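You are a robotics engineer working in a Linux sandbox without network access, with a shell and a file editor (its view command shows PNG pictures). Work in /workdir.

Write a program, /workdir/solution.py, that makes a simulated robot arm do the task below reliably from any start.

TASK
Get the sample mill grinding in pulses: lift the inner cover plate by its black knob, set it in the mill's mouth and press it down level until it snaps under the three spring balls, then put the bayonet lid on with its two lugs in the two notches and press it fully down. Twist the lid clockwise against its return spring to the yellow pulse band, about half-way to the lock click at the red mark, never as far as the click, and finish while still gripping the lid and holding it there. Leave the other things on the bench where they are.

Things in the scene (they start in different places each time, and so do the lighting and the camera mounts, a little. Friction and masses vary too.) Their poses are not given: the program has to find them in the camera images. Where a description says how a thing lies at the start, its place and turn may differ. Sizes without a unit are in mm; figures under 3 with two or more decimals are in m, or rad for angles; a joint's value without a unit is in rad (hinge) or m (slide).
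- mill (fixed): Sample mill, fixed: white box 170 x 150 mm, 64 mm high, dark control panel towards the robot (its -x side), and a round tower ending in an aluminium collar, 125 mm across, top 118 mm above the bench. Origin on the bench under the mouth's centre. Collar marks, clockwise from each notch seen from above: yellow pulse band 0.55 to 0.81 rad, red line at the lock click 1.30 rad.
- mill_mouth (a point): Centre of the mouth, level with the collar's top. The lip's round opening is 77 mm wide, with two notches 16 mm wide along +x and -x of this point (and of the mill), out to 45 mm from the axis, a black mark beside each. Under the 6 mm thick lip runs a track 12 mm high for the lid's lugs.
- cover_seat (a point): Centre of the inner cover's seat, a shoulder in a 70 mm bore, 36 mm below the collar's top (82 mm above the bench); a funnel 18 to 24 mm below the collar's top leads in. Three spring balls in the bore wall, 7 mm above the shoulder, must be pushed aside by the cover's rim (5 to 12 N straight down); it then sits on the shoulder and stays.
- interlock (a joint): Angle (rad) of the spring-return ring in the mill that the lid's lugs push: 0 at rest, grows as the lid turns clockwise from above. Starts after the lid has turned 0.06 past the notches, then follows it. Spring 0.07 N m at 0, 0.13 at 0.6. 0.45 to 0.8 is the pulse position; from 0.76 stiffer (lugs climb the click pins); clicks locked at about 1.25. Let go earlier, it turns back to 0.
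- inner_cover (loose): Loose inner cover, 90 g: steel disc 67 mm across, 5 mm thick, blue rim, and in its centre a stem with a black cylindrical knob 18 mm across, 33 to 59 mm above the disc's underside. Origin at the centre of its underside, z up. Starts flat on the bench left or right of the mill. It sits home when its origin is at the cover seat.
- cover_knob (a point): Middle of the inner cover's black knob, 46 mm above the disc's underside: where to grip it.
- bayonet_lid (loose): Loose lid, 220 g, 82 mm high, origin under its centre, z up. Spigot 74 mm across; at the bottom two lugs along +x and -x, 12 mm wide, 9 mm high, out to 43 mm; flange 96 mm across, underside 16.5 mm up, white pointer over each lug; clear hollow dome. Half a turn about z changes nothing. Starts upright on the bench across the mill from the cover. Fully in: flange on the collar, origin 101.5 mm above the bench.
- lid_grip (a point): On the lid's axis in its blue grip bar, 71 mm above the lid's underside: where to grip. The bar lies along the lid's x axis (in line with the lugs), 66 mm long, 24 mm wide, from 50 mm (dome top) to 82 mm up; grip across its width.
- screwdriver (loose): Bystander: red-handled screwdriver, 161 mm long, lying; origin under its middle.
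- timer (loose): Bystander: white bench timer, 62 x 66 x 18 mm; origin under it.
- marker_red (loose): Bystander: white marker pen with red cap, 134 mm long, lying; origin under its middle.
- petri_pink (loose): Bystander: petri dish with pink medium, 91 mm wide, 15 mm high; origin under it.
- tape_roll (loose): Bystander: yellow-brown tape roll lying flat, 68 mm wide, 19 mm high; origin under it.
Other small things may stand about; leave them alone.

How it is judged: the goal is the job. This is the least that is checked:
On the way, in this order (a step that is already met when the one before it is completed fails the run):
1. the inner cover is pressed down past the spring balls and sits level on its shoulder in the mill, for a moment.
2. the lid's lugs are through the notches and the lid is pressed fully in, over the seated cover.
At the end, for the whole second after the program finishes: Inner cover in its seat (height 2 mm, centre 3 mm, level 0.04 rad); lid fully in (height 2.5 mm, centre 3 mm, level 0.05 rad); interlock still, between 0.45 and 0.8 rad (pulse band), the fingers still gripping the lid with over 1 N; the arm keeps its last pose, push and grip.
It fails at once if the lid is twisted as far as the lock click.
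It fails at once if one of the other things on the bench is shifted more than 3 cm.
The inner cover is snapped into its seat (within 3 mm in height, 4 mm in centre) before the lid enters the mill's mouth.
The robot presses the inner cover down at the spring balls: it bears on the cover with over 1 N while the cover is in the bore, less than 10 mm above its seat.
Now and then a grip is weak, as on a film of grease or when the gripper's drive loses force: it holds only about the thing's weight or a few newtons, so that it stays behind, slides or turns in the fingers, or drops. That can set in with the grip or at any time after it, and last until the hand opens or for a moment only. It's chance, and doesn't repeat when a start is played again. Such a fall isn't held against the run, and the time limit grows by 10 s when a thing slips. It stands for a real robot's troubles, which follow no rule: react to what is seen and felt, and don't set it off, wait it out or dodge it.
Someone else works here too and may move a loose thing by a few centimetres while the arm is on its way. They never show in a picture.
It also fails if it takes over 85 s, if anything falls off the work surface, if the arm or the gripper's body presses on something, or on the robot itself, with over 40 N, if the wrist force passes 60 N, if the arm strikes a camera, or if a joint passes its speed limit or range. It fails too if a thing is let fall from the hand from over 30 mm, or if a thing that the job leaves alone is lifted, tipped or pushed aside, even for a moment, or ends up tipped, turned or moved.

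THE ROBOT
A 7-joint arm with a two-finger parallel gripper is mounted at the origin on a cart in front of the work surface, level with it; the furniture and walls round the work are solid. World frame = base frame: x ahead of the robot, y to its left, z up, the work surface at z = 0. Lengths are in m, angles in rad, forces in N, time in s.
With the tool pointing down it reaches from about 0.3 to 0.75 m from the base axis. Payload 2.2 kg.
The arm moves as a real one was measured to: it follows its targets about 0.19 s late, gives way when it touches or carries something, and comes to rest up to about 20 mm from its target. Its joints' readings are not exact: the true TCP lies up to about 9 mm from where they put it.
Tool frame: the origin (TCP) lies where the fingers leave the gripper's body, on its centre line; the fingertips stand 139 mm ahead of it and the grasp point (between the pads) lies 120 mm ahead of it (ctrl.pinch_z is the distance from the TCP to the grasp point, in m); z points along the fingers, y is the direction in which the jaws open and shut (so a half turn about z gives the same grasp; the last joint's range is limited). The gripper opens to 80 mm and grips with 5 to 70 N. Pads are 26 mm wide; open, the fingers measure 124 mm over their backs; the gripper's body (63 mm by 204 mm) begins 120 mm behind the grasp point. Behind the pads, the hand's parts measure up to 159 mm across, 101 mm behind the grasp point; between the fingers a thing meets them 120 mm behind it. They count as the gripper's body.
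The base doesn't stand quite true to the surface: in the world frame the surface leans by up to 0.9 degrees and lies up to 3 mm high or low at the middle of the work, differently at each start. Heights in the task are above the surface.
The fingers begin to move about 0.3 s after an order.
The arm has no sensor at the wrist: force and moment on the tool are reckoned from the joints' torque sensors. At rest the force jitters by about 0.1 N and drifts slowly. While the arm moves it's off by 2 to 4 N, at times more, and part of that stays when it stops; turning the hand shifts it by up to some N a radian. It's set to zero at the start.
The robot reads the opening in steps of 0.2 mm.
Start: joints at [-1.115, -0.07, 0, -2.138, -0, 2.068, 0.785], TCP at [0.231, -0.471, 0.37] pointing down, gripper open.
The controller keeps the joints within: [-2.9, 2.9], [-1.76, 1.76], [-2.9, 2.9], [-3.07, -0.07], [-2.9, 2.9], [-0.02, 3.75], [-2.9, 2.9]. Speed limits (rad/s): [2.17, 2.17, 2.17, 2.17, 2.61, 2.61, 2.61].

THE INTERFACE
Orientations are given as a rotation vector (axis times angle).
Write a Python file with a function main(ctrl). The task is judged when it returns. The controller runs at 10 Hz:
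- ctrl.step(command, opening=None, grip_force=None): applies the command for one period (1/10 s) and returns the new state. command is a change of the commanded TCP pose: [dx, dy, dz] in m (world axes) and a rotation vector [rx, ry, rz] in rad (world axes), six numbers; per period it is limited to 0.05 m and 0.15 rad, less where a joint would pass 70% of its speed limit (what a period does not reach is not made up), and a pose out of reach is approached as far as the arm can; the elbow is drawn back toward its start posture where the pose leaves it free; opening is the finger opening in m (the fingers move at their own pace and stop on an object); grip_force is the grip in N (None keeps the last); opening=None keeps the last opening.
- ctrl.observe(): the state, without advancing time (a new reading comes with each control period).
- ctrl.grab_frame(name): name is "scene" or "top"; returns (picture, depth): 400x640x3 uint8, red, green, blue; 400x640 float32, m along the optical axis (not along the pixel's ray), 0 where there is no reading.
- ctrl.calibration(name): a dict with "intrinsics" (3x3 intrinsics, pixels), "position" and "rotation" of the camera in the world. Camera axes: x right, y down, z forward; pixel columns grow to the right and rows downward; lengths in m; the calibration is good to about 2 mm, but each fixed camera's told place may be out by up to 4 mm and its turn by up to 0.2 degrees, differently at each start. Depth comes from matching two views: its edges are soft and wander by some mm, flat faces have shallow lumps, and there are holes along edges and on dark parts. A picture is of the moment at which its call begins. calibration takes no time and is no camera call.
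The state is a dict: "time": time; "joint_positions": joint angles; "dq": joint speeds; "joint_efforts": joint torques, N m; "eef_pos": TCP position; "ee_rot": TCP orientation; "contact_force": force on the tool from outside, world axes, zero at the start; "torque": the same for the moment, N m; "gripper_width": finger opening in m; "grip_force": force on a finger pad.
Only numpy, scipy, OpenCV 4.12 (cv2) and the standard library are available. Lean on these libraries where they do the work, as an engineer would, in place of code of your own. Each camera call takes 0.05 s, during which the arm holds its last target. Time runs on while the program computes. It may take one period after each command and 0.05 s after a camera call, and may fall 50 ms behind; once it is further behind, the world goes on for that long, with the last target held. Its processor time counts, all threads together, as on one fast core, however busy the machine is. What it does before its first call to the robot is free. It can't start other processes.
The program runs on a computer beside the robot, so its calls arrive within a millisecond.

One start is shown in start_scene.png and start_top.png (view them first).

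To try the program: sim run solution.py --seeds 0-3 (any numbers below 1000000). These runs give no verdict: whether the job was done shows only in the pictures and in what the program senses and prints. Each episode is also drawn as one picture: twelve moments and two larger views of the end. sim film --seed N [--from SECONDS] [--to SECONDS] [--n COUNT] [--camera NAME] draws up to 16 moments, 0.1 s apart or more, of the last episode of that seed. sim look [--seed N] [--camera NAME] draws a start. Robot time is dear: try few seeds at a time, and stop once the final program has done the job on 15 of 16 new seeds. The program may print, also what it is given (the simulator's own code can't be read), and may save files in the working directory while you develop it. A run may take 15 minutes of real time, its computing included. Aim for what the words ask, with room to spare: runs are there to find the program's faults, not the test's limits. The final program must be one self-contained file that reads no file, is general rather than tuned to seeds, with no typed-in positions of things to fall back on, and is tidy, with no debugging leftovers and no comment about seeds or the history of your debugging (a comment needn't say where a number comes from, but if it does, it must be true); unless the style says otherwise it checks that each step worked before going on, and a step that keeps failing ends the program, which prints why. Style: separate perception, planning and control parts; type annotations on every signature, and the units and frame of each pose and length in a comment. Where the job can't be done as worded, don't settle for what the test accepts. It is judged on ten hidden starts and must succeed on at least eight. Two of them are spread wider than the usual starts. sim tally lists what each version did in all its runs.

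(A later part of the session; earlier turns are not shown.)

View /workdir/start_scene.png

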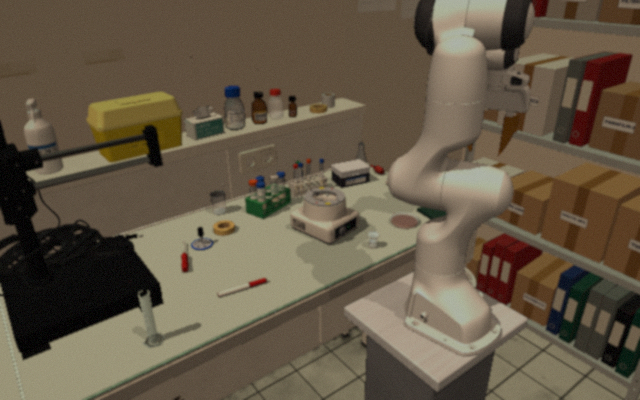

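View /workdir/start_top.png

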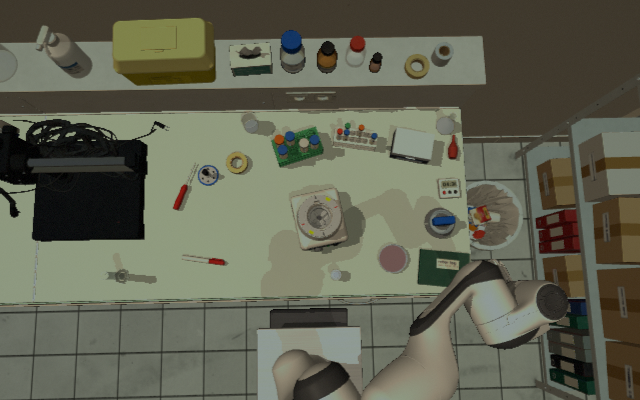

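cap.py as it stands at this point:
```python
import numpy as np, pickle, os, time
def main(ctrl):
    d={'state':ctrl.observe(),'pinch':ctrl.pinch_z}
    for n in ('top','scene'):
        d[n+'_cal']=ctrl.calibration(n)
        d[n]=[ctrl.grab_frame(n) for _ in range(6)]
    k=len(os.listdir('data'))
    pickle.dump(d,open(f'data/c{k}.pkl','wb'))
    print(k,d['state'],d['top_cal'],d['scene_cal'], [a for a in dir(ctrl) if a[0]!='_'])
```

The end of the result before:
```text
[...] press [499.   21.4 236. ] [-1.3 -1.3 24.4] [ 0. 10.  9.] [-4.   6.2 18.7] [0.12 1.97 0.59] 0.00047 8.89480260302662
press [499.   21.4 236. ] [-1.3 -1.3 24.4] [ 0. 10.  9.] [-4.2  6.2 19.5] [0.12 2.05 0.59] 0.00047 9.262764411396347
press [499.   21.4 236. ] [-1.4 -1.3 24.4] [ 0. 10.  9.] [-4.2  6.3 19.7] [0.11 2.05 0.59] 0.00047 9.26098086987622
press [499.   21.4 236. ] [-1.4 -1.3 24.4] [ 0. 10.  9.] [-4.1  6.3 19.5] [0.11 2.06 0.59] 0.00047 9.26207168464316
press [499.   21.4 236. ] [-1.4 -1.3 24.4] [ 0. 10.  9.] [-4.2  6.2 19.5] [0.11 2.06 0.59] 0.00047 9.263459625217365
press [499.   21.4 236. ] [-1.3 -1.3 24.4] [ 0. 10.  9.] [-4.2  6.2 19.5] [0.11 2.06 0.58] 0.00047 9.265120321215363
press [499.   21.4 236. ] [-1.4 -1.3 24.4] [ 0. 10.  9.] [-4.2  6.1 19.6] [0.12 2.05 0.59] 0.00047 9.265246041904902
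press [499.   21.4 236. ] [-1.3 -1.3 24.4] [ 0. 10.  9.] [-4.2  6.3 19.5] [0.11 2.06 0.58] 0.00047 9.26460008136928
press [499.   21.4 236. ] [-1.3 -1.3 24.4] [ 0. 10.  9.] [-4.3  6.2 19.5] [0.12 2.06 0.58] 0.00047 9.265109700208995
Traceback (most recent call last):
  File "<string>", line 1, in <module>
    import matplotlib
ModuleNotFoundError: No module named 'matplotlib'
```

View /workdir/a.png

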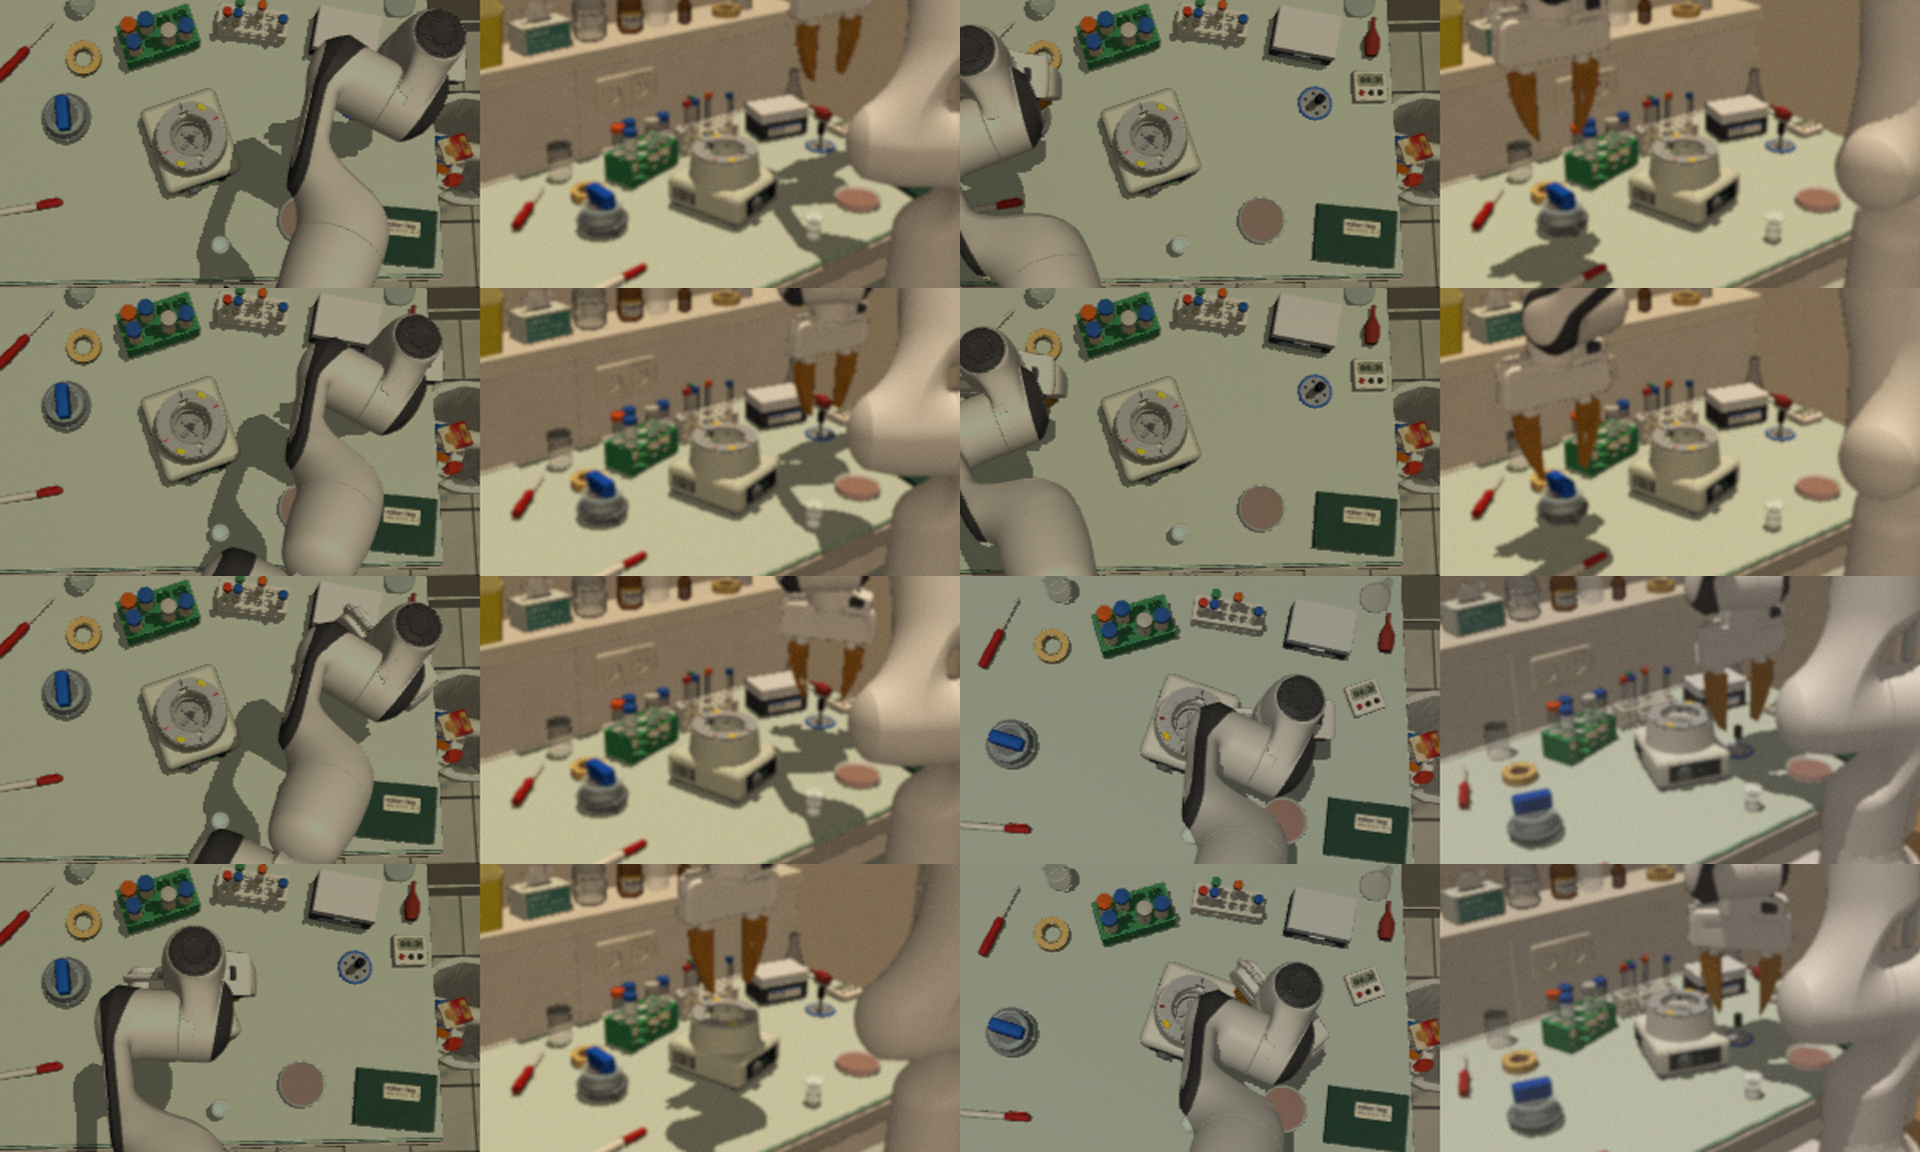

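```bash
cd /workdir; cat > kin.py <<'E'
import numpy as np
from scipy.spatial.transform import Rotation as R
DH=[(0,.333,0),(0,0,-np.pi/2),(0,.316,np.pi/2),(.0825,0,np.pi/2),(-.0825,.384,-np.pi/2),(0,0,np.pi/2),(.088,0,np.pi/2)]
def fk(q,L=.107):
    T=np.eye(4);o=[];z=[]
    for (a,d,al),t in zip(DH,q):
        ca,sa,c,s=np.cos(al),np.sin(al),np.cos(t),np.sin(t)
        T=T@np.array([[c,-s,0,a],[s*ca,c*ca,-sa,-sa*d],[s*sa,c*sa,ca,ca*d],[0,0,0,1]]);o.append(T[:3,3]);z.append(T[:3,2])
    p=T[:3,3]+L*T[:3,2];o=np.array(o);z=np.array(z)
    return p,T[:3,:3],np.vstack([np.cross(z,p-o).T,z.T])
E
cat > id.py <<'E'
import pickle,numpy as np
from kin import *
from scipy.optimize import least_squares
np.set_printoptions(suppress=True,precision=4,linewidth=200)
logs=[pickle.load(open(f'data/{f}.pkl','rb'))[1] for f in('e353','e216')]
s=logs[0][100];p,Rm,J=fk(s['joint_positions']);print(Rm.T@(s['eef_pos']-p),R.from_matrix(Rm.T@R.from_rotvec(s['ee_rot']).as_matrix()).as_rotvec())
L=.107+(Rm.T@(s['eef_pos']-p))[2]
q0=np.array([-1.115,-.07,0,-2.138,0,2.068,.785])
for i in range(0,500,25): print(logs[0][i]['tag'],logs[0][i]['joint_positions'],logs[0][i]['dq'])
E
python3 id.py
```

```text
[ 0.    -0.     0.066] [ 0.     0.    -0.785]
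cov.2 [-1.115  -0.0694 -0.     -2.1407  0.      2.0678  0.785 ] [ 0.0003  0.0004  0.0003 -0.0007 -0.      0.0004  0.0002]
cov.2 [-0.7126  0.4178  0.1929 -1.6295 -0.0731  2.0539  0.3093] [ 0.0464  0.0985  0.0006  0.1333 -0.0005 -0.0381 -0.0686]
cov.09 [-0.6125  0.5616  0.0759 -1.6742 -0.0643  2.2201  0.2848] [ 0.0228  0.0389 -0.0271 -0.0034  0.0135  0.0404 -0.0077]
cov.09r [-0.4793  0.5639 -0.0798 -1.6742  0.0404  2.2248  1.0737] [-0.0003  0.      0.      0.0002 -0.001   0.0002  0.2121]
mill [-0.5887  0.4275  0.0502 -1.566  -0.015   2.0068  0.2893] [ 0.0009 -0.0196  0.0015  0.0399 -0.0003 -0.0559 -0.2098]
mill [-0.2471 -0.0688  0.1853 -2.2761  0.001   2.1886  0.7081] [ 0.0606  0.0006 -0.0611 -0.0006 -0.0002 -0.0002  0.0007]
ramp [-0.1433 -0.06    0.0843 -2.264   0.001   2.1942  0.715 ] [ 0.0243 -0.0005 -0.0252  0.0006  0.001   0.0007  0.0004]
ramp [-0.1036 -0.1049  0.042  -2.32    0.001   2.1942  0.715 ] [ 0.0092 -0.0272 -0.0101 -0.0299 -0.0004 -0.0004  0.0003]
ramp [-0.0744 -0.1008  0.0318 -2.3116  0.001   2.2006  0.7321] [ 0.0187  0.0001  0.0009  0.0007 -0.0001  0.0001  0.0194]
ramp [-0.0638 -0.1002  0.0034 -2.3106  0.001   2.2006  0.7379] [ 0.0001  0.002  -0.0166  0.0029  0.0001  0.0004 -0.0164]
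ramp [-0.0658 -0.0977 -0.0006 -2.308   0.001   2.2006  0.7189] [ 0.0086  0.0008  0.0086  0.     -0.0003  0.0002 -0.0005]
ramp [-0.0642 -0.0964 -0.     -2.2903  0.001   2.2006  0.7189] [-0.0005  0.0118 -0.0009 -0.0091 -0.0002  0.0002 -0.0003]
ramp [-0.0639 -0.0692  0.     -2.3083  0.001   2.2251  0.7189] [ 0.0002 -0.001  -0.0001 -0.0003  0.0003  0.001  -0.0002]
rampr [-0.0604 -0.0765  0.     -2.3018  0.001   2.2251  0.6009] [ 0.0007  0.0003  0.0006  0.0022  0.0011  0.0013 -0.0735]
mill [-0.0604 -0.0765  0.     -2.3019  0.001   2.2251  0.7147] [-0.0001  0.     -0.0001 -0.0004 -0.0003  0.0005  0.0004]
press [-0.0027 -0.0294  0.0415 -2.3392  0.001   2.2966  0.8142] [ 0.0028  0.0109  0.0001 -0.013  -0.0002  0.0238  0.0018]
press [ 0.0121  0.0011  0.028  -2.3568  0.001   2.3456  0.8155] [ 0.0034  0.0006 -0.0045 -0.0014  0.0004  0.003  -0.0007]
up [ 0.0192  0.0008  0.0208 -2.3596  0.001   2.3508  0.8158] [ 0.0012 -0.0033 -0.0034 -0.0002  0.0012 -0.002  -0.0001]
lid [ 0.1842  0.0859  0.1245 -2.0391 -0.0004  2.1421  1.0869] [ 0.1654  0.2146  0.0416  0.2708 -0.0235 -0.0647  0.2191]
lid [ 0.2898  0.2556  0.0717 -2.0005 -0.0086  2.2414  1.1456] [ 0.0247  0.1217 -0.0266 -0.0726  0.0004  0.1912 -0.0005]
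```

```bash
cd /workdir; cat > id2.py <<'E'
import pickle,numpy as np
from kin import *
from scipy.optimize import least_squares
np.set_printoptions(suppress=True,precision=3,linewidth=200)
logs=[pickle.load(open(f'data/{f}.pkl','rb'))[1] for f in('e353','e216')]
q0=np.array([-1.115,-.07,0,-2.138,0,2.068,.785]);L=.173;Rz=R.from_euler('z',-np.pi/4).as_matrix()
def qcmd(log,k):
    q=q0.copy();out=[]
    p0,R0,_=fk(q0,L);s=log[0]
    dp=p0-log[0]['cp'];dr=R.from_matrix(R0@Rz)*R.from_rotvec(s['cr']).inv()
    for s in log:
        p,Rm,J=fk(q,L);Jp=np.linalg.pinv(J);q=q+k*(np.eye(7)-Jp@J)@(q0-q)
        for it in range(2):
            p,Rm,J=fk(q,L);e=np.r_[s['cp']+dp-p,(dr*R.from_rotvec(s['cr'])*R.from_matrix(Rm@Rz).inv()).as_rotvec()]
            q=q+np.linalg.pinv(J)@e
        out.append(q)
    return np.array(out)
Q=[np.array([s['joint_positions'] for s in l]) for l in logs]
for k in(.03,.05,.07,.1,.15):
    print(k,[np.std(qcmd(l,k)[:-2,2]-q[2:,2]) for l,q in zip(logs,Q)])
E
python3 id2.py
```

```text
0.03 [np.float64(0.15998884234941024), np.float64(0.1370647123623296)]
0.05 [np.float64(0.1584322567168363), np.float64(0.13435117308755684)]
0.07 [np.float64(0.1575023195468552), np.float64(0.1326771218299631)]
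0.1 [np.float64(0.1566857474203512), np.float64(0.13112040371663128)]
0.15 [np.float64(0.1559868041240336), np.float64(0.12969037120350801)]
```

```bash
cd /workdir; sed -i 's/@(q0-q)/@((q0-q)*np.eye(7)[2])/' id2.py; python3 id2.py; cat >> id2.py <<'E'
l=logs[0];qc=qcmd(l,.07)
for i in range(0,330,8): print(l[i]['tag'],((qc[i]-Q[0][i])*1e3).round(0),(l[i]['dq']*1e3).round(0))
E
python3 id2.py | tail -42
```

```text
0.03 [np.float64(0.028735346935777163), np.float64(0.028765317504368303)]
0.05 [np.float64(0.011970251722852475), np.float64(0.012346629878659657)]
0.07 [np.float64(0.007802494265321112), np.float64(0.008424111459412492)]
0.1 [np.float64(0.016443885825478528), np.float64(0.018185567021495423)]
0.15 [np.float64(0.028279078209102707), np.float64(0.031062954499458565)]
cov.2 [ 0. -1.  0.  3. -0.  0. -0.] [ 0.  0.  0. -1. -0.  0.  0.]
cov.2 [ 31.  51.  27.  52.  -2.  12. -61.] [ 186.  140.  141.  106.   -1.   41. -210.]
cov.2 [ 33.  91.  20. 113. -33. -19. -68.] [ 226.  342.   97.  368.  -86.    0. -285.]
cov.2 [  9.  33.  -2.  62. -19. -42. -26.] [  86.  159.    0.  212.  -10.  -59. -114.]
cov.2 [  8.   7. -12.  27.   4. -31. -14.] [ 53.  -0. -58.   3.   0.   0.  -6.]
cov.09 [  3.  19. -10. -20.  14.  49. -16.] [ 40. 112. -48. -31.  10. 100.  -5.]
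cov.09 [  0.   7.  -5. -13.  13.  36. -15.] [ 27.  95. -33. -33.  10. 125.  -5.]
cov.09 [ -2.  -8.  -2. -10.  12.  19. -15.] [ 17.   0. -21.  -1.  14.   1.  -8.]
cov.09r [ 18.  -9. -22. -10.  20.  18. 133.] [  90.   -0. -105.   -1.   71.    1.  509.]
cov.09r [ 15.  -7. -20. -10.  23.  17. 122.] [ 71.  -0. -82.   0.  49.  -0. 649.]
cov.09r [ -7.  -7.   4. -10.   8.  17.  11.] [ 0. -0.  0. -0. -0.  0.  8.]
up [ -36.  -38.   35.    1.  -21.  -25. -102.] [ -62.  -38.   82.    9.  -24.   -2. -357.]
up [ -30.  -26.   32.   31.  -21.  -67. -146.] [ -82. -109.   97.  132.  -34. -241. -754.]
mill [  22. -103.   12. -137.  -12.   35.   40.] [  82. -197.   41. -304.    0.    1.   19.]
mill [  38. -111.   25. -137.   12.   51.   77.] [ 242. -370.  132. -522.    0.  148.  366.]
mill [ 10. -34.  -6. -30.  18.  20.  14.] [ 77. -55.  -0. -70.   2.  20.  75.]
mill [ 22. -28. -22. -24.  13.  17.  11.] [ 57.   0. -56.  -1.   0.  -1.   3.]
ramp [ 19.  -7. -18.  -0.   6.  11.  14.] [ 42.   0. -41.  -0.  -1.   6.   4.]
ramp [ 17.  13. -17.  19.   1.   5.  16.] [ 32.  26. -30.  29.   0.   1.   3.]
ramp [ 16. -16. -16. -13.   1.   9.  15.] [ 22.  -0. -25.  -1.  -1.   1.   0.]
ramp [ 15. -37. -15. -31.   1.  12.  14.] [ 17. -17. -17. -25.   0.  -0.   1.]
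ramp [ 15. -37. -15. -32.   0.  15.  13.] [ 12. -28. -13. -33.  -0.   0.   0.]
ramp [ 15. -27. -15. -20.  -0.  16.  13.] [  9. -10.  -9.  -7.  -1.  -0.   0.]
ramp [ 15.  -3. -15.   6.  -2.   8.  15.] [ 7.  1. -6. -1. -0.  8.  0.]
ramp [ 17.   5. -13.  12.  -3.   5.  21.] [17. 11.  1.  7.  1. -0. 17.]
ramp [ 15.   4. -10.  10.  -2.   5.  21.] [19.  0.  1.  1. -0.  0. 19.]
ramp [ 10.   4. -15.  10.  -3.   5.  11.] [ -0.  -1. -13.   1.   0.   1.   0.]
ramp [  6.   5. -13.  11.  -4.   5.  -4.] [  0.  -1. -16.   0.   0.   1.  -0.]
ramp [ -1.   6.  -9.  12.  -5.   5. -16.] [  1.   2. -16.   2.   0.   0. -15.]
ramp [ -9.   6.  -4.  12.  -6.   5. -18.] [-11.   2.  -9.   3.   1.  -0. -19.]
ramp [-4.  4.  5. 10. -5.  5. -3.] [ 1.  0.  1. -0. -1.  1. -0.]
ramp [ 2.  2.  7.  8. -4.  5. 12.] [ 9.  0.  9. -0.  1. -0. -0.]
ramp [  1.  -7.   4.  12.  -4. -13.  14.] [ 0.  0. -1. 14.  0.  0. -1.]
ramp [  2. -17.   3.  11.  -4. -34.  14.] [-0.  0.  0. 15. -0.  1.  0.]
ramp [  2.  -7.   3.  -2.  -5. -13.  14.] [ 0. -0.  0. -0. -0.  0.  1.]
ramp [ 3. -4.  2. -8. -5.  8. 14.] [-0. 11. -0. -6.  0.  0.  0.]
ramp [  3.  -4.   1. -12.  -5.  23.  14.] [  0.  14.   0. -13.  -0.  26.   0.]
ramp [ 3. -9.  1. -8. -5. 15. 14.] [ 1.  3.  1. -0. -1. -1.  0.]
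ramp [  4. -20.   1.   1.  -5.  -6.  14.] [ 0. -0. -0. 11. -1.  0. -0.]
rampr [  4. -19.  -1.   2.  -5. -19. -16.] [10. -2.  0.  1.  1. -0. -4.]
rampr [  5. -19.  -4.   2.  -5. -19. -27.] [   1.   -0.    0.    0.   -0.   -1. -100.]
rampr [  4. -19.  -2.   2.  -5. -19.  25.] [ 0.  0. -0.  0.  1.  0. -1.]
```

```bash
cd /workdir; sed -i '/^for k in(.03/,$d' id2.py; cat > id3.py <<'E'
from id2 import *
rows=[]
for l,q in zip(logs,Q):
    qc=qcmd(l,.065)
    for i in range(2,len(l)-1):
        if l[i]['tag']=='press' or l[i-1]['tag']=='press' or any(l[j]['tag']=='press' for j in range(max(0,i-10),i)):continue
        J=fk(q[i],L)[2];Jf=fk(q[i],.107)[2]
        v=(q[i+1]-q[i-1])/.2
        ok=(abs(l[i]['dq'])>.006)&(abs(v)>.006)&(np.sign(v)==np.sign(l[i]['dq']))
        rows.append((qc[i]-q[i],qc[i]-qc[i-1],l[i]['dq'],(q[i+1]-2*q[i]+q[i-1])/.01,J,Jf,ok))
E_,dE,V,A,J,Jf,OK=[np.array(x) for x in zip(*rows)]
print(OK.sum(0))
Kq=np.array([40,30,50,25,35,25,10.]);Dq=np.array([4,6,5,5,3,2,1.])
W=1/(1+(np.abs(V).max(1,keepdims=True)/.15))
for name,JJ in(('tcp',J),('flange',Jf)):
  def res(x):
    kx=np.r_[[x[0]]*3,[x[1]]*3];dx=np.r_[[x[2]]*3,[x[3]]*3]
    e=E_-x[4]*dE
    t=Kq*e+np.einsum('nji,j,njk,nk->ni',JJ,kx,JJ,e)-x[5:12]*V-np.einsum('nji,j,njk,nk->ni',JJ,dx,JJ,V)-x[12:19]*np.sign(V)-x[19:26]-x[26:33]*A
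    return t*W
  x0=np.r_[400,15,37,2,.3,Dq,np.ones(7)*.5,np.zeros(14)]
  r=least_squares(lambda x:res(x)[OK],x0,loss='soft_l1',f_scale=.1);x=r.x
  print(name,r.cost,x[:5],'\nD',x[5:12],'\nf',x[12:19],'\nb',x[19:26],'\nM',x[26:],'\nres',np.array([res(x)[OK[:,i],i].std() for i in range(7)]))
  for kx in(400,750):
    fix=np.r_[kx,15,37,2]
    r=least_squares(lambda x:res(np.r_[fix,x])[OK],x0[4:],loss='soft_l1',f_scale=.1);x=np.r_[fix,r.x]
    print(name,r.cost,x[:5],'\nD',x[5:12],'\nf',x[12:19],'\nb',x[19:26],'\nres',np.array([res(x)[OK[:,i],i].std() for i in range(7)]))
    l=logs[0];idx=[i for i in range(len(l)) if l[i]['tag']=='press'];a,b=idx[24],idx[-1];qc=qcmd(l,.065)
    j=fk(Q[0][b],L if name=='tcp' else .107)[2];K=np.diag(Kq)+j.T@np.diag([kx]*3+[15]*3)@j
    tau=K@(qc[b]-Q[0][b]-qc[a]+Q[0][a]);print('tau',tau,l[b]['joint_efforts']-l[a]['joint_efforts'])
Jt=fk(Q[0][b],L)[2];print(-np.linalg.pinv(Jt.T)@(l[b]['joint_efforts']-l[a]['joint_efforts']),l[b]['contact_force']-l[a]['contact_force'],l[b]['torque']-l[a]['torque'])
E
python3 id3.py
```

```text
[485 317 482 340  78 216 347]
tcp 8.304683586576123 [152.37    8.655   7.395   0.875   1.098] 
D [1.293 4.822 1.577 4.424 1.408 1.764 0.783] 
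f [0.449 0.554 0.515 0.445 0.555 0.69  0.241] 
b [-0.308 -0.859  0.043  0.336 -0.279 -0.12   0.044] 
M [ 0.592  0.639  0.102  0.078 -0.58  -0.042 -0.04 ] 
res [0.157 0.092 0.166 0.091 0.074 0.028 0.018]
tcp 12.717148985148398 [400.     15.     37.      2.      0.899] 
D [-0.559  4.766 -2.691  4.642  2.842  2.152  0.744] 
f [0.75  0.895 0.767 0.724 0.601 0.753 0.317] 
b [-0.609 -1.47  -0.03   0.87  -0.339 -0.009  0.08 ] 
res [0.233 0.103 0.201 0.126 0.084 0.045 0.021]
tau [-0.003  4.717 -0.02  -3.175 -0.018  0.455  0.   ] [-0.144  5.184 -0.142 -3.551  0.011  0.413  0.018]
tcp 28.765963969083074 [750.     15.     37.      2.      1.291] 
D [-1.89   3.958 -8.197  4.583 -1.184  0.967 -0.165] 
f [1.236 1.313 1.024 1.184 0.619 0.629 0.317] 
b [-1.088 -2.161  0.053  1.527 -0.377  0.169  0.095] 
res [0.405 0.231 0.377 0.151 0.106 0.135 0.049]
tau [-0.01   7.868 -0.028 -5.696 -0.019 -0.038  0.   ] [-0.144  5.184 -0.142 -3.551  0.011  0.413  0.018]
flange 8.656302737836015 [127.189   7.198   5.964   0.794   1.046] 
D [1.553 5.252 1.964 4.455 1.368 1.904 0.816] 
f [0.433 0.537 0.496 0.408 0.545 0.667 0.224] 
b [-0.277 -0.815  0.066  0.25  -0.263 -0.141  0.038] 
M [ 0.581  0.651  0.116  0.041 -0.518 -0.01  -0.022] 
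res [0.162 0.104 0.167 0.083 0.067 0.041 0.018]
flange 13.31614752395536 [400.     15.     37.      2.      0.888] 
D [-0.574  5.526 -3.112  4.466  2.325  2.169  0.77 ] 
f [0.771 0.96  0.769 0.698 0.594 0.717 0.317] 
b [-0.643 -1.529  0.005  0.808 -0.297 -0.024  0.079] 
res [0.253 0.113 0.215 0.095 0.08  0.022 0.02 ]
tau [-0.007  4.746 -0.025 -3.179 -0.017  0.434  0.   ] [-0.144  5.184 -0.142 -3.551  0.011  0.413  0.018]
flange 28.57245790749862 [750.     15.     37.      2.      1.297] 
D [-2.342  5.093 -9.538  4.057 -2.071  0.793 -0.177] 
f [1.283 1.457 1.061 1.123 0.615 0.607 0.317] 
b [-1.145 -2.3   -0.008  1.414 -0.309  0.12   0.096] 
res [0.425 0.199 0.393 0.147 0.092 0.061 0.049]
tau [-0.019  7.923 -0.037 -5.703 -0.017 -0.077  0.   ] [-0.144  5.184 -0.142 -3.551  0.011  0.413  0.018]
[-1.726  0.18  13.175 -0.069  1.249  0.019] [-5.489  0.042 15.757] [-0.028  1.781  0.032]
```

```bash
cd /workdir; cat > v5.py <<'E'
import numpy as np,pickle,cv2
from scipy.spatial.transform import Rotation as R
from scipy import ndimage as ndi
def cloud(z,c):
    K=c['intrinsics'];v,u=np.mgrid[:400,:640]
    p=np.stack([(u-K[0,2])/K[0,0]*z,(v-K[1,2])/K[1,1]*z,z],-1)
    return p@R.from_rotvec(c['rotation']).as_matrix().T+c['position']
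def rect(im,c,ctr,yaw,half=.1,res=.0004):
    g=np.arange(-half,half,res);X,Y=np.meshgrid(-g,-g,indexing='ij')
    P=np.stack([X,Y,0*X],-1)@R.from_euler('z',yaw).as_matrix().T+ctr
    q=(P-c['position'])@R.from_rotvec(c['rotation']).as_matrix()@c['intrinsics'].T
    return cv2.remap(im.astype(np.float32),(q[...,0]/q[...,2]).astype('f4'),(q[...,1]/q[...,2]).astype('f4'),cv2.INTER_CUBIC)
M=[];C=[];H=[];LL=[]
for k in range(8):
    d=pickle.load(open(f'data/c{k}.pkl','rb'));c=d['top_cal']
    im=np.mean([f[0] for f in d['top']],0);z=np.median([f[1] for f in d['top']],0);P=cloud(z,c)
    ok=(P[...,0]>.3)&(P[...,0]<.67)&(abs(P[...,1])<.5)
    n=im/np.median(im[ok&(abs(P[...,2])<.01)],0)
    s=ok&(abs(P[...,2]-.118)<.012)&(abs(P[...,1])<.22);m=P[s].mean(0)
    y=np.clip((n[...,0]+n[...,1])/2-n[...,2]-.15,0,9)*(np.linalg.norm(P[...,:2]-m[:2],axis=-1)<.065)*(n[...,1]>.7*n[...,0])
    Pp=c['position']+(P-c['position'])*((m[2]-c['position'][2])/(P[...,2]-c['position'][2]+1e-9))[...,None]
    a,b=[(Pp*(y*t)[...,None]).sum((0,1))/(y*t).sum() for t in(P[...,0]>m[0],P[...,0]<m[0])]
    yaw=np.arctan2(*(a-b)[1::-1])+.68;print(k,np.linalg.norm(a-b)/2,yaw,((a+b)/2-m)*1e3)
    M.append(rect(n,c,(a+b)/2,yaw));H.append(rect(P[...,2]-m[2],c,(a+b)/2,yaw))
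    bl=(n[...,2]-n[...,0])/(n.sum(-1)/3+.1);l,mm=ndi.label(ok&(bl>.3),np.ones((3,3)))
    for i in range(1,mm+1):
        if (l==i).sum()>60:
            p=P[l==i].mean(0)
            if p[2]<.02:C.append(rect(n,c,p,0))
sc=d['scene_cal']
o=np.hstack([np.mean(M,0)*170,np.mean(C,0)*170,np.repeat((np.mean(H,0)[...,None]+.07)*3000,3,2)])
cal,log,fr,*_=pickle.load(open(f'data/e216.pkl','rb'))
o2=np.hstack([cv2.resize(F['scene'][0][v:v+100,u:u+100],None,fx=5,fy=5,interpolation=cv2.INTER_CUBIC) for (t,s,F),(v,u) in zip((fr[4],fr[7],fr[2]),((115,270),(150,180),(120,330)))])*1.3
cv2.imwrite('a.png',np.clip(np.vstack([o,o2]),0,255).astype('u1')[...,::-1])
E
python3 v5.py
```

View /workdir/a.png

```text
0 0.05491906467180415 0.31449648775517064 [ 5.10705930e+00  1.13944757e+00 -1.00018498e-06]
1 0.054864991358286125 -0.3420221966848843 [ 3.75940520e+00 -2.01424177e+00 -1.00293926e-06]
2 0.05496956325391176 -0.28768105712971537 [ 3.48916857e+00  1.55649011e+00 -1.00071305e-06]
3 0.05502065137299457 0.05421847102478983 [ 1.89722517e+00  1.84591206e-01 -1.00084047e-06]
4 0.05491614432200535 -0.15810031723239604 [ 4.43525001e+00 -2.49844248e-01 -1.00144314e-06]
5 0.054898179240804174 -0.299962361886861 [ 1.24118272e+00 -1.01621954e+00 -1.00170416e-06]
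6 0.05711643295130294 -0.0673969465287807 [ 6.94427585e+00 -7.82135382e-01 -1.01183452e-06]
7 0.054944635677169534 -0.19254406155994785 [ 2.73208173e+00 -1.35010435e+00 -1.00228123e-06]
```

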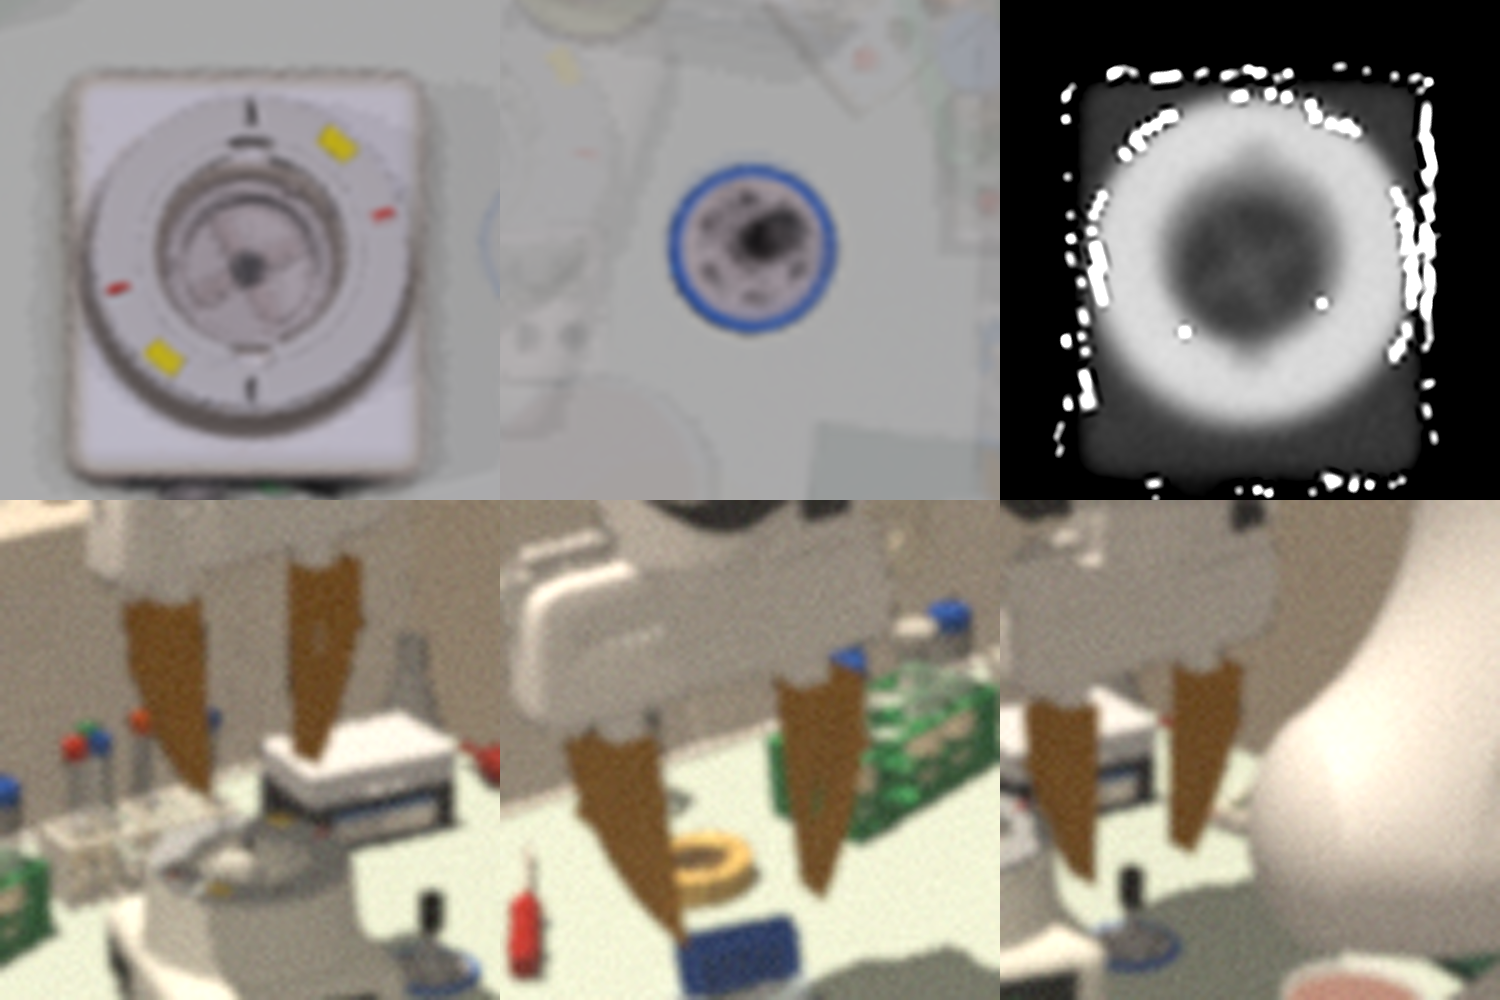

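```bash
cd /workdir; cat > p1.py <<'E'
"""Load the sample mill (inner cover, then bayonet lid) and hold the lid at the pulse band.

Units are m, rad, N and s.  Frames:
  world  the robot's base frame, used only at the interface to the robot;
  bench  the world frame leaned and raised so that the work surface is z = 0.  Each camera
         has its own estimate of it, so only poses from one and the same camera are compared;
  part   origin under the middle of a part, z up.
A yaw is a turn about the bench's z axis, anticlockwise from above.
"""
from __future__ import annotations

from dataclasses import dataclass, replace
from typing import Any, Callable

import cv2
import numpy as np
from scipy import ndimage
from scipy.optimize import least_squares
from scipy.spatial.transform import Rotation

Array = np.ndarray
UP = np.array([0.0, 0.0, 1.0])

# Heights of the mill above the bench (m) and its marks (rad, clockwise from a notch).
COLLAR_Z = 0.118
SEAT_Z = 0.082
LID_HOME_Z = 0.1015
PULSE_BAND = (0.55, 0.81)
LOCK_MARK = 1.30
# Where things are looked for: x and y limits in the bench frame (m).
WORK_X = (0.28, 0.78)
WORK_Y = (-0.56, 0.50)


class TaskError(Exception):
    """The job cannot be carried on."""


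def turn(yaw: float) -> Rotation:
    """Rotation by yaw (rad) about z."""
    return Rotation.from_rotvec(yaw * UP)


def wrap(angle: float, period: float) -> float:
    """The angle (rad) brought within half a period of zero."""
    return (angle + period / 2) % period - period / 2


@dataclass(frozen=True)
class Pose:
    """Pose of an upright thing: origin (m) and yaw (rad), bench frame."""
    position: Array
    yaw: float = 0.0


@dataclass(frozen=True)
class Surface:
    """The work surface in the world frame: p_world = lean * p_bench + origin (m)."""
    lean: Rotation
    origin: Array

    @staticmethod
    def from_plane(plane: Array) -> Surface:
        """Surface z = a x + b y + c (m, world frame), leaned about the middle of the work."""
        lean = Rotation.from_rotvec([plane[1], -plane[0], 0.0])
        middle = np.array([np.mean(WORK_X), 0.0, 0.0])
        return Surface(lean, middle + UP * (plane[0] * middle[0] + plane[2]) - lean.apply(middle))


# --------------------------------------------------------------------------------------------
# Perception
# --------------------------------------------------------------------------------------------

@dataclass(frozen=True)
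class Pattern:
    """The coloured faces of a thing, as small patches in its part frame."""
    points: Array    # patch centres (m)
    normals: Array   # outward normals, as long as the patch's area (m^2)
    faces: Array     # face number of each patch; a face is evenly lit
    colour: Callable[[Array], Array]   # white-balanced RGB -> strength of the colour


def blue(rgb: Array) -> Array:
    return np.maximum(rgb[..., 2] - np.maximum(rgb[..., 0], rgb[..., 1]), 0.0)


def yellow_or_red(rgb: Array) -> Array:
    return rgb[..., 0] - rgb[..., 2]


def midpoints(low: float, high: float, count: int) -> Array:
    return low + (np.arange(count) + 0.5) * (high - low) / count


def arc_face(radii: tuple[float, float], angles: tuple[float, float], z: float,
             count: int) -> tuple[Array, Array]:
    """Patches of an upward-facing piece of a ring (m, rad, part frame)."""
    r, a = (g.ravel() for g in np.meshgrid(midpoints(*radii, 3), midpoints(*angles, count)))
    area = r * np.ptp(radii) * np.ptp(angles) / r.size
    return np.c_[r * np.cos(a), r * np.sin(a), np.full(r.size, z)], np.outer(area, UP)


def wall_face(radius: float, heights: tuple[float, float], count: int) -> tuple[Array, Array]:
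    """Patches of an upright cylinder's wall (m, part frame)."""
    z, a = (g.ravel() for g in np.meshgrid(midpoints(*heights, 3), midpoints(0, 2 * np.pi, count)))
    outward = np.c_[np.cos(a), np.sin(a), np.zeros(a.size)]
    area = 2 * np.pi * radius * np.ptp(heights) / a.size
    return radius * outward + np.outer(z, UP), area * outward


def box_faces(centre: Array, size: Array) -> list[tuple[Array, Array]]:
    """Patches of the top and the four sides of a box (m, part frame)."""
    faces = []
    for axis, sign in ((2, 1), (0, 1), (0, -1), (1, 1), (1, -1)):
        ticks = [midpoints(-s / 2, s / 2, int(s / 0.002)) for s in size]
        ticks[axis] = np.array([sign * size[axis] / 2])
        points = np.stack(np.meshgrid(*ticks), -1).reshape(-1, 3) + centre
        normal = sign * np.eye(3)[axis] * size.prod() / size[axis] / len(points)
        faces.append((points, np.tile(normal, (len(points), 1))))
    return faces


def pattern(faces: list[tuple[Array, Array]], colour: Callable[[Array], Array]) -> Pattern:
    numbers = np.concatenate([np.full(len(p), i) for i, (p, _) in enumerate(faces)])
    return Pattern(np.vstack([p for p, _ in faces]), np.vstack([n for _, n in faces]), numbers, colour)


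COVER_RIM = pattern([arc_face((0.0295, 0.0335), (0, 2 * np.pi), 0.005, 100),
                     wall_face(0.0335, (0.0, 0.005), 100)], blue)
LID_BAR = pattern(box_faces(np.array([0.0, 0.0, 0.066]), np.array([0.066, 0.024, 0.032])), blue)
COLLAR_MARKS = pattern([arc_face((0.0505, 0.0595), (notch - end, notch - start), COLLAR_Z, 8)
                        for notch in (0.0, np.pi)
                        for start, end in (PULSE_BAND, (LOCK_MARK - 0.025, LOCK_MARK + 0.025))],
                       yellow_or_red)


@dataclass(frozen=True)
class Frame:
    """A picture: RGB with the bench as white (1, 1, 1), and depth (m, 0 where unknown)."""
    rgb: Array
    depth: Array


@dataclass(frozen=True)
class Match:
    """A pattern fitted to a picture."""
    pose: Pose
    score: float      # correlation of pattern and picture, at most 1
    visible: float    # share of the pattern that nothing hides
    beyond: float     # how much further off (m) the depth reading puts the pattern


class Camera:
    """A fixed RGB-D camera that answers in its own estimate of the bench frame."""

    def __init__(self, ctrl: Any, name: str, blur: float) -> None:
        """blur is the width (pixels, standard deviation) of the picture's point spread."""
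        self.ctrl, self.name, self.blur = ctrl, name, blur
        calibration = ctrl.calibration(name)
        self.intrinsics = np.asarray(calibration["intrinsics"])
        self.position = np.asarray(calibration["position"])
        self.rotation = Rotation.from_rotvec(calibration["rotation"]).as_matrix()
        self.white = np.ones(3, np.float32)
        self.plane = self._find_bench()
        surface = Surface.from_plane(self.plane)
        self.position = surface.lean.inv().apply(self.position - surface.origin)
        self.rotation = surface.lean.inv().as_matrix() @ self.rotation

    def _find_bench(self) -> Array:
        """Take the bench's colour as white; return its plane z = a x + b y + c (m, world frame)."""
        frame = self.grab(1)
        points = self.cloud(frame, 3)
        near = in_work_area(points) & (np.abs(points[..., 2]) < 0.02)
        if near.sum() < 300:
            raise TaskError(f"the {self.name} camera does not see the bench")
        self.white = np.median(frame.rgb[::3, ::3][near], axis=0)
        terms, z = np.c_[points[near][:, :2], np.ones(near.sum())], points[near][:, 2]
        return least_squares(lambda p: terms @ p - z, np.zeros(3), lambda p: terms.copy(),
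                             loss="cauchy", f_scale=0.004).x

    def grab(self, count: int) -> Frame:
        """The mean of count pictures."""
        shots = [self.ctrl.grab_frame(self.name) for _ in range(count)]
        rgb = sum(picture.astype(np.float32) for picture, _ in shots) / (count * self.white)
        readings = sum((depth > 0).astype(np.float32) for _, depth in shots)
        return Frame(rgb, sum(depth for _, depth in shots) / np.maximum(readings, 1))

    def cloud(self, frame: Frame, stride: int = 1) -> Array:
        """The point (m) that each pixel sees; the camera's own place where there is no reading."""
        depth = frame.depth[::stride, ::stride]
        v, u = np.indices(depth.shape, np.float32) * stride
        to_ray = (self.rotation @ np.linalg.inv(self.intrinsics)).astype(np.float32)
        return np.stack([u * depth, v * depth, depth], -1) @ to_ray.T + self.position.astype(np.float32)

    def project(self, points: Array) -> tuple[Array, Array, Array]:
        """Column, row and depth (m) of points (m, bench frame)."""
        q = (points - self.position) @ self.rotation @ self.intrinsics.T
        return q[..., 0] / q[..., 2], q[..., 1] / q[..., 2], q[..., 2]

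    def slide_to_height(self, point: Array, z: float) -> Array:
        """The point at height z (m) on the line of sight through a point (m, bench frame)."""
        ray = point - self.position
        return point + ray * (z - point[2]) / ray[2]

    def fit(self, frame: Frame, model: Pattern, guess: Pose, directions: Array, turns: bool) -> Match:
        """Fit a pattern to the picture, shifting it along the rows of directions (bench frame)
        and, if turns, changing its yaw.  The guess must be right to about two pixels."""
        points = turn(guess.yaw).apply(model.points) + guess.position
        sight = self.position - points.mean(axis=0)
        sight /= np.linalg.norm(sight)
        area = turn(guess.yaw).apply(model.normals) @ sight
        facing = area > 0
        u, v, depth = self.project(points[facing])
        rows, columns = (np.arange(max(int(c.min()) - 5, 0), min(int(c.max()) + 7, size))
                         for c, size in zip((v, u), frame.depth.shape))
        if min(len(rows), len(columns)) < 8:
            return Match(guess, 0.0, 0.0, 0.0)
        window = np.ix_(rows, columns)
        colour, seen_depth = model.colour(frame.rgb[window]), frame.depth[window]
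        clear = ~((seen_depth > 0) & (seen_depth < depth.min() - 0.03))
        numbers = model.faces[facing]
        weights = [area[facing] * (numbers == n) / area.max() for n in np.unique(numbers)]

        def pose_at(x: Array) -> Pose:
            return Pose(guess.position + 0.001 * x[:len(directions)] @ directions,
                        guess.yaw + (0.02 * x[-1] if turns else 0.0))

        def draw(pose: Pose) -> tuple[Array, Array, Array]:
            """Picture of each face, and the patches' spread over rows and columns with depth."""
            pu, pv, pd = self.project(turn(pose.yaw).apply(model.points[facing]) + pose.position)
            down = np.exp(-0.5 * ((rows[:, None] - pv) / self.blur) ** 2)
            across = np.exp(-0.5 * ((columns - pu[:, None]) / self.blur) ** 2)
            return np.stack([(down * w) @ across for w in weights], -1), down * pd, across

        def misfit(x: Array) -> Array:
            terms = np.c_[draw(pose_at(x))[0][clear], np.ones(clear.sum())]
            return terms @ np.linalg.lstsq(terms, colour[clear], rcond=None)[0] - colour[clear]

        drawn = draw(guess)[0].sum(axis=-1)
        visible = float(drawn[clear].sum() / drawn.sum())
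        if visible < 0.3:
            return Match(guess, 0.0, visible, 0.0)
        result = least_squares(misfit, np.ones(len(directions) + turns) * 1e-2, diff_step=None,
                               method="lm", xtol=1e-2, ftol=1e-4, max_nfev=40)
        pose = pose_at(result.x)
        layers, down_depth, across = draw(pose)
        drawn = layers.sum(axis=-1)
        score = np.sqrt(max(0.0, 1 - np.mean(result.fun ** 2) / (colour[clear].var() + 1e-9)))
        if np.sum(drawn[clear] * (colour[clear] - colour[clear].mean())) <= 0:
            score = 0.0
        core = clear & (seen_depth > 0) & (drawn > 0.7 * drawn.max())
        drawn_depth = ((down_depth * sum(weights)) @ across)[core] / drawn[core]
        beyond = float(np.median(seen_depth[core] - drawn_depth)) if core.any() else 0.0
        return Match(pose, float(score), visible, beyond)


def in_work_area(points: Array) -> Array:
    """Which of the points (m, bench frame) lie over the part of the bench that is worked on."""
    x, y, z = np.moveaxis(points, -1, 0)
    return (x > WORK_X[0]) & (x < WORK_X[1]) & (y > WORK_Y[0]) & (y < WORK_Y[1]) & (z < 0.25)


LEVEL = np.eye(3)[:2]   # directions in which a thing at a known height can lie


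def ring_kernel(inner: float, outer: float, reach: float) -> Array:
    """Zero-mean template of a ring (pixels) on a disc of radius reach."""
    n = int(np.ceil(reach))
    r = np.hypot(*np.mgrid[-n:n + 1, -n:n + 1])
    ring, rest = (r >= inner) & (r <= outer), (r <= reach) & ((r < inner) | (r > outer))
    return (ring / ring.sum() - rest / rest.sum()).astype(np.float32)


def peak_of(response: Array) -> tuple[int, int]:
    """Row and column of the greatest value."""
    return cv2.minMaxLoc(response)[3][::-1]


def points_around(points: Array, centre: tuple[int, int], radius: float) -> Array:
    """The work area's points (m) seen within a radius (pixels) of a row and column."""
    disc = cv2.circle(np.zeros(points.shape[:2], np.uint8), centre[::-1], int(radius), 1, -1)
    near = points[disc > 0]
    return near[in_work_area(near)]


def find_mill(top: Camera, frame: Frame) -> Pose | None:
    """The mill: its collar is found by height, then fixed by the marks on it."""
    points = top.cloud(frame)
    scale = top.intrinsics[0, 0] / (top.position[2] - COLLAR_Z)   # pixels per m
    level = in_work_area(points) & (np.abs(points[..., 2] - COLLAR_Z) < 0.012)
    ring = ring_kernel(0.040 * scale, 0.061 * scale, 0.075 * scale)
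    row, column = peak_of(cv2.filter2D(level.astype(np.float32), -1, ring))
    ray = top.rotation @ np.linalg.solve(top.intrinsics, [column, row, 1.0])
    centre = top.slide_to_height(top.position + ray, COLLAR_Z) * [1, 1, 0]
    colour = ndimage.gaussian_filter(yellow_or_red(frame.rgb), 1.0)

    def mark_strength(yaw: float) -> float:
        u, v, _ = top.project(turn(yaw).apply(COLLAR_MARKS.points) + centre)
        return float(ndimage.map_coordinates(colour, [v, u], order=1) @ COLLAR_MARKS.normals[:, 2])

    yaw = max(np.arange(-np.pi / 2, np.pi / 2, 0.04), key=mark_strength)
    match = top.fit(frame, COLLAR_MARKS, Pose(centre, yaw), LEVEL, True)
    return match.pose if match.score > 0.6 else None


def find_cover(top: Camera, frame: Frame) -> Pose | None:
    """The inner cover lying flat, on the bench or on something: found by its blue rim."""
    points = top.cloud(frame)
    scale = top.intrinsics[0, 0] / (top.position[2] - 0.04)   # pixels per m
    tint = (blue(frame.rgb) > 0.06) & in_work_area(points)
    ring = ring_kernel(0.028 * scale, 0.035 * scale, 0.045 * scale)
    row, column = peak_of(cv2.filter2D(tint.astype(np.float32), -1, ring))
    disc = points_around(points, (row, column), 0.030 * scale)
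    if len(disc) < 50:
        return None
    z = float(np.percentile(disc[:, 2], 40)) - 0.005
    z = 0.0 if z < 0.010 else z
    ray = top.rotation @ np.linalg.solve(top.intrinsics, [column, row, 1.0])
    guess = Pose(top.slide_to_height(top.position + ray, z + 0.005) - 0.005 * UP)
    match = top.fit(frame, COVER_RIM, guess, LEVEL, False)
    return match.pose if match.score > 0.7 and match.visible > 0.6 else None


def find_lid(top: Camera, frame: Frame) -> Pose | None:
    """The lid standing upright, on the bench or on something: found by its blue bar."""
    points = top.cloud(frame)
    tint = (blue(frame.rgb) > 0.25 * frame.rgb[..., 2] + 0.03) & in_work_area(points)
    labels, _ = ndimage.label(tint & (points[..., 2] > 0.04))
    matches = []
    for number, box in enumerate(ndimage.find_objects(labels), 1):
        blob = points[box][labels[box] == number]
        if not 110 < len(blob) < 400:
            continue
        crest = float(np.percentile(blob[:, 2], 70))
        z = 0.0 if crest < 0.094 else crest - 0.082
        face = blob[blob[:, 2] > crest - 0.012]
        axis = np.linalg.eigh(np.cov(face[:, :2].T))[1][:, 1]
        guess = Pose(np.r_[face[:, :2].mean(axis=0), z], float(np.arctan2(axis[1], axis[0])))
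        matches.append(top.fit(frame, LID_BAR, guess, LEVEL, True))
    best = max(matches, key=lambda m: m.score, default=None)
    return best.pose if best and best.score > 0.93 and best.visible > 0.85 else None
E
cat > t1.py <<'E'
import os
os.environ['OPENBLAS_NUM_THREADS']='1'
from p1 import *
import pickle,time
np.set_printoptions(suppress=True,precision=1,linewidth=200)
class Fake:
    def __init__(s,d):s.d=d;s.i=0
    def calibration(s,n):return s.d[n+'_cal']
    def grab_frame(s,n):s.i+=1;return s.d[n][s.i%6]
if __name__=='__main__':
  for k in range(8):
    c=Fake(pickle.load(open(f'data/c{k}.pkl','rb')));t=time.time()
    top=Camera(c,'top',.6);sc=Camera(c,'scene',.9);f=top.grab(2);g=sc.grab(4);t1=time.time()
    P=[fn(top,f) for fn in(find_mill,find_cover,find_lid)];t2=time.time()
    print(k,'t',round(t1-t,2),round(t2-t1,2))
    for p,m,tu in zip(P,(COLLAR_MARKS,COVER_RIM,LID_BAR),(1,0,1)):
        if p is None: print(None);continue
        a=top.fit(f,m,p,LEVEL,tu);t=time.time()
        b=sc.fit(g,m,p,LEVEL,tu);t=time.time()-t
        los=(p.position-sc.position)*[1,1,0];los/=np.linalg.norm(los);d=b.pose.position-p.position
        print('  ',p.position*1e3,round(p.yaw,3),'top %.2f %.1f'%(a.score,a.beyond*1e3),'scene %.2f vis %.2f beyond %.1f'%(b.score,b.visible,b.beyond*1e3),'range %.1f lat %.1f'%(d@los*1e3,np.cross(los,d)[2]*1e3),'dyaw %.3f t %.3f'%(b.pose.yaw-p.yaw,t))
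E
python3 t1.py
```

```text
0 t 0.05 0.19
   [503.2 -28.8   0. ] 0.314 top 0.94 3.3 scene 0.93 vis 1.00 beyond 7.2 range 11.1 lat 0.3 dyaw -0.002 t 0.014
   [ 577.8 -355.2    0. ] 0.0 top 0.97 3.0 scene 0.95 vis 1.00 beyond 4.5 range 13.7 lat 1.1 dyaw 0.000 t 0.019
   [556.4 210.5   0. ] -3.055 top 0.99 5.8 scene 0.96 vis 1.00 beyond 8.9 range 1.0 lat -0.5 dyaw -0.062 t 0.031
1 t 0.03 0.13
   [517.  -84.9   0. ] -0.343 top 0.96 -0.0 scene 0.90 vis 1.00 beyond 7.1 range -1.6 lat -6.6 dyaw 0.004 t 0.009
   [ 494.2 -216.3    0. ] 0.0 top 0.96 2.2 scene 0.94 vis 0.67 beyond 1.9 range -1.0 lat -5.5 dyaw 0.000 t 0.009
   [483.9 259.1   0. ] 1.273 top 0.99 3.9 scene 0.98 vis 1.00 beyond 6.2 range -9.7 lat -2.9 dyaw 0.016 t 0.039
2 t 0.03 0.14
   [519.2  -2.5   0. ] -0.286 top 0.97 2.6 scene 0.87 vis 1.00 beyond 4.3 range -1.3 lat 0.8 dyaw 0.001 t 0.008
   [ 456.4 -326.8    0. ] 0.0 top 0.95 3.6 scene 0.97 vis 0.88 beyond -2.9 range 1.8 lat -0.4 dyaw 0.000 t 0.008
   [589.9 214.3   0. ] 1.821 top 0.98 2.5 scene 0.96 vis 1.00 beyond 8.1 range -8.7 lat 1.1 dyaw 0.095 t 0.039
3 t 0.04 0.17
   [475.8 -91.5   0. ] 0.055 top 0.93 0.7 scene 0.85 vis 1.00 beyond 102.7 range 3.4 lat 5.6 dyaw 0.003 t 0.014
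   [ 541.  -427.7    0. ] 0.0 top 0.96 1.4 scene 0.00 vis 0.28 beyond 0.0 range 0.0 lat 0.0 dyaw 0.000 t 0.001
   [514.2 132.2   0. ] 1.942 top 0.98 1.3 scene 0.98 vis 1.00 beyond 8.9 range -3.9 lat 7.0 dyaw 0.061 t 0.045
4 t 0.05 0.17
   [461.5 -87.8   0. ] -0.154 top 0.67 0.2 scene 0.83 vis 1.00 beyond 20.0 range 4.8 lat 5.1 dyaw 0.010 t 0.015
   [531.3 155.9   0. ] 0.0 top 0.96 1.9 scene 0.91 vis 1.00 beyond -0.5 range 7.4 lat 5.0 dyaw 0.000 t 0.025
   [ 503.1 -315.9    0. ] 1.481 top 0.98 3.0 scene 0.98 vis 0.75 beyond 10.6 range -2.8 lat 2.4 dyaw 0.030 t 0.060
5 t 0.04 0.2
   [ 497.3 -144.6    0. ] -0.298 top 0.81 1.3 scene 0.80 vis 1.00 beyond 6.5 range 6.3 lat 4.8 dyaw 0.009 t 0.016
   [ 507.7 -407.7    0. ] 0.0 top 0.95 1.0 scene 0.00 vis 0.19 beyond 0.0 range 0.0 lat 0.0 dyaw 0.000 t 0.001
   [559.3 125.6   0. ] 2.689 top 0.99 3.1 scene 0.98 vis 1.00 beyond 6.7 range -1.7 lat 5.6 dyaw -0.002 t 0.033
6 t 0.04 0.16
   [509.4 -81.2   0. ] -0.086 top 0.79 -1.2 scene 0.87 vis 1.00 beyond 20.6 range 2.0 lat 3.9 dyaw -0.010 t 0.008
   [642.4 165.    0. ] 0.0 top 0.96 2.6 scene 0.95 vis 1.00 beyond 1.8 range 4.7 lat 4.8 dyaw 0.000 t 0.012
   [ 474.2 -420.7    0. ] 2.868 top 0.99 4.3 scene 0.00 vis 0.00 beyond 0.0 range 0.0 lat 0.0 dyaw 0.000 t 0.001
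7 t 0.03 0.15
   [516.  -36.7   0. ] -0.191 top 0.77 0.4 scene 0.84 vis 1.00 beyond 50.5 range 0.3 lat -3.4 dyaw -0.008 t 0.010
   [ 519.6 -262.9    0. ] 0.0 top 0.96 1.8 scene 0.94 vis 1.00 beyond 0.7 range 0.5 lat -4.6 dyaw 0.000 t 0.009
   [536.4 142.1   0. ] 2.84 top 0.97 3.3 scene 0.99 vis 1.00 beyond 3.9 range -6.4 lat -0.8 dyaw -0.033 t 0.024
```

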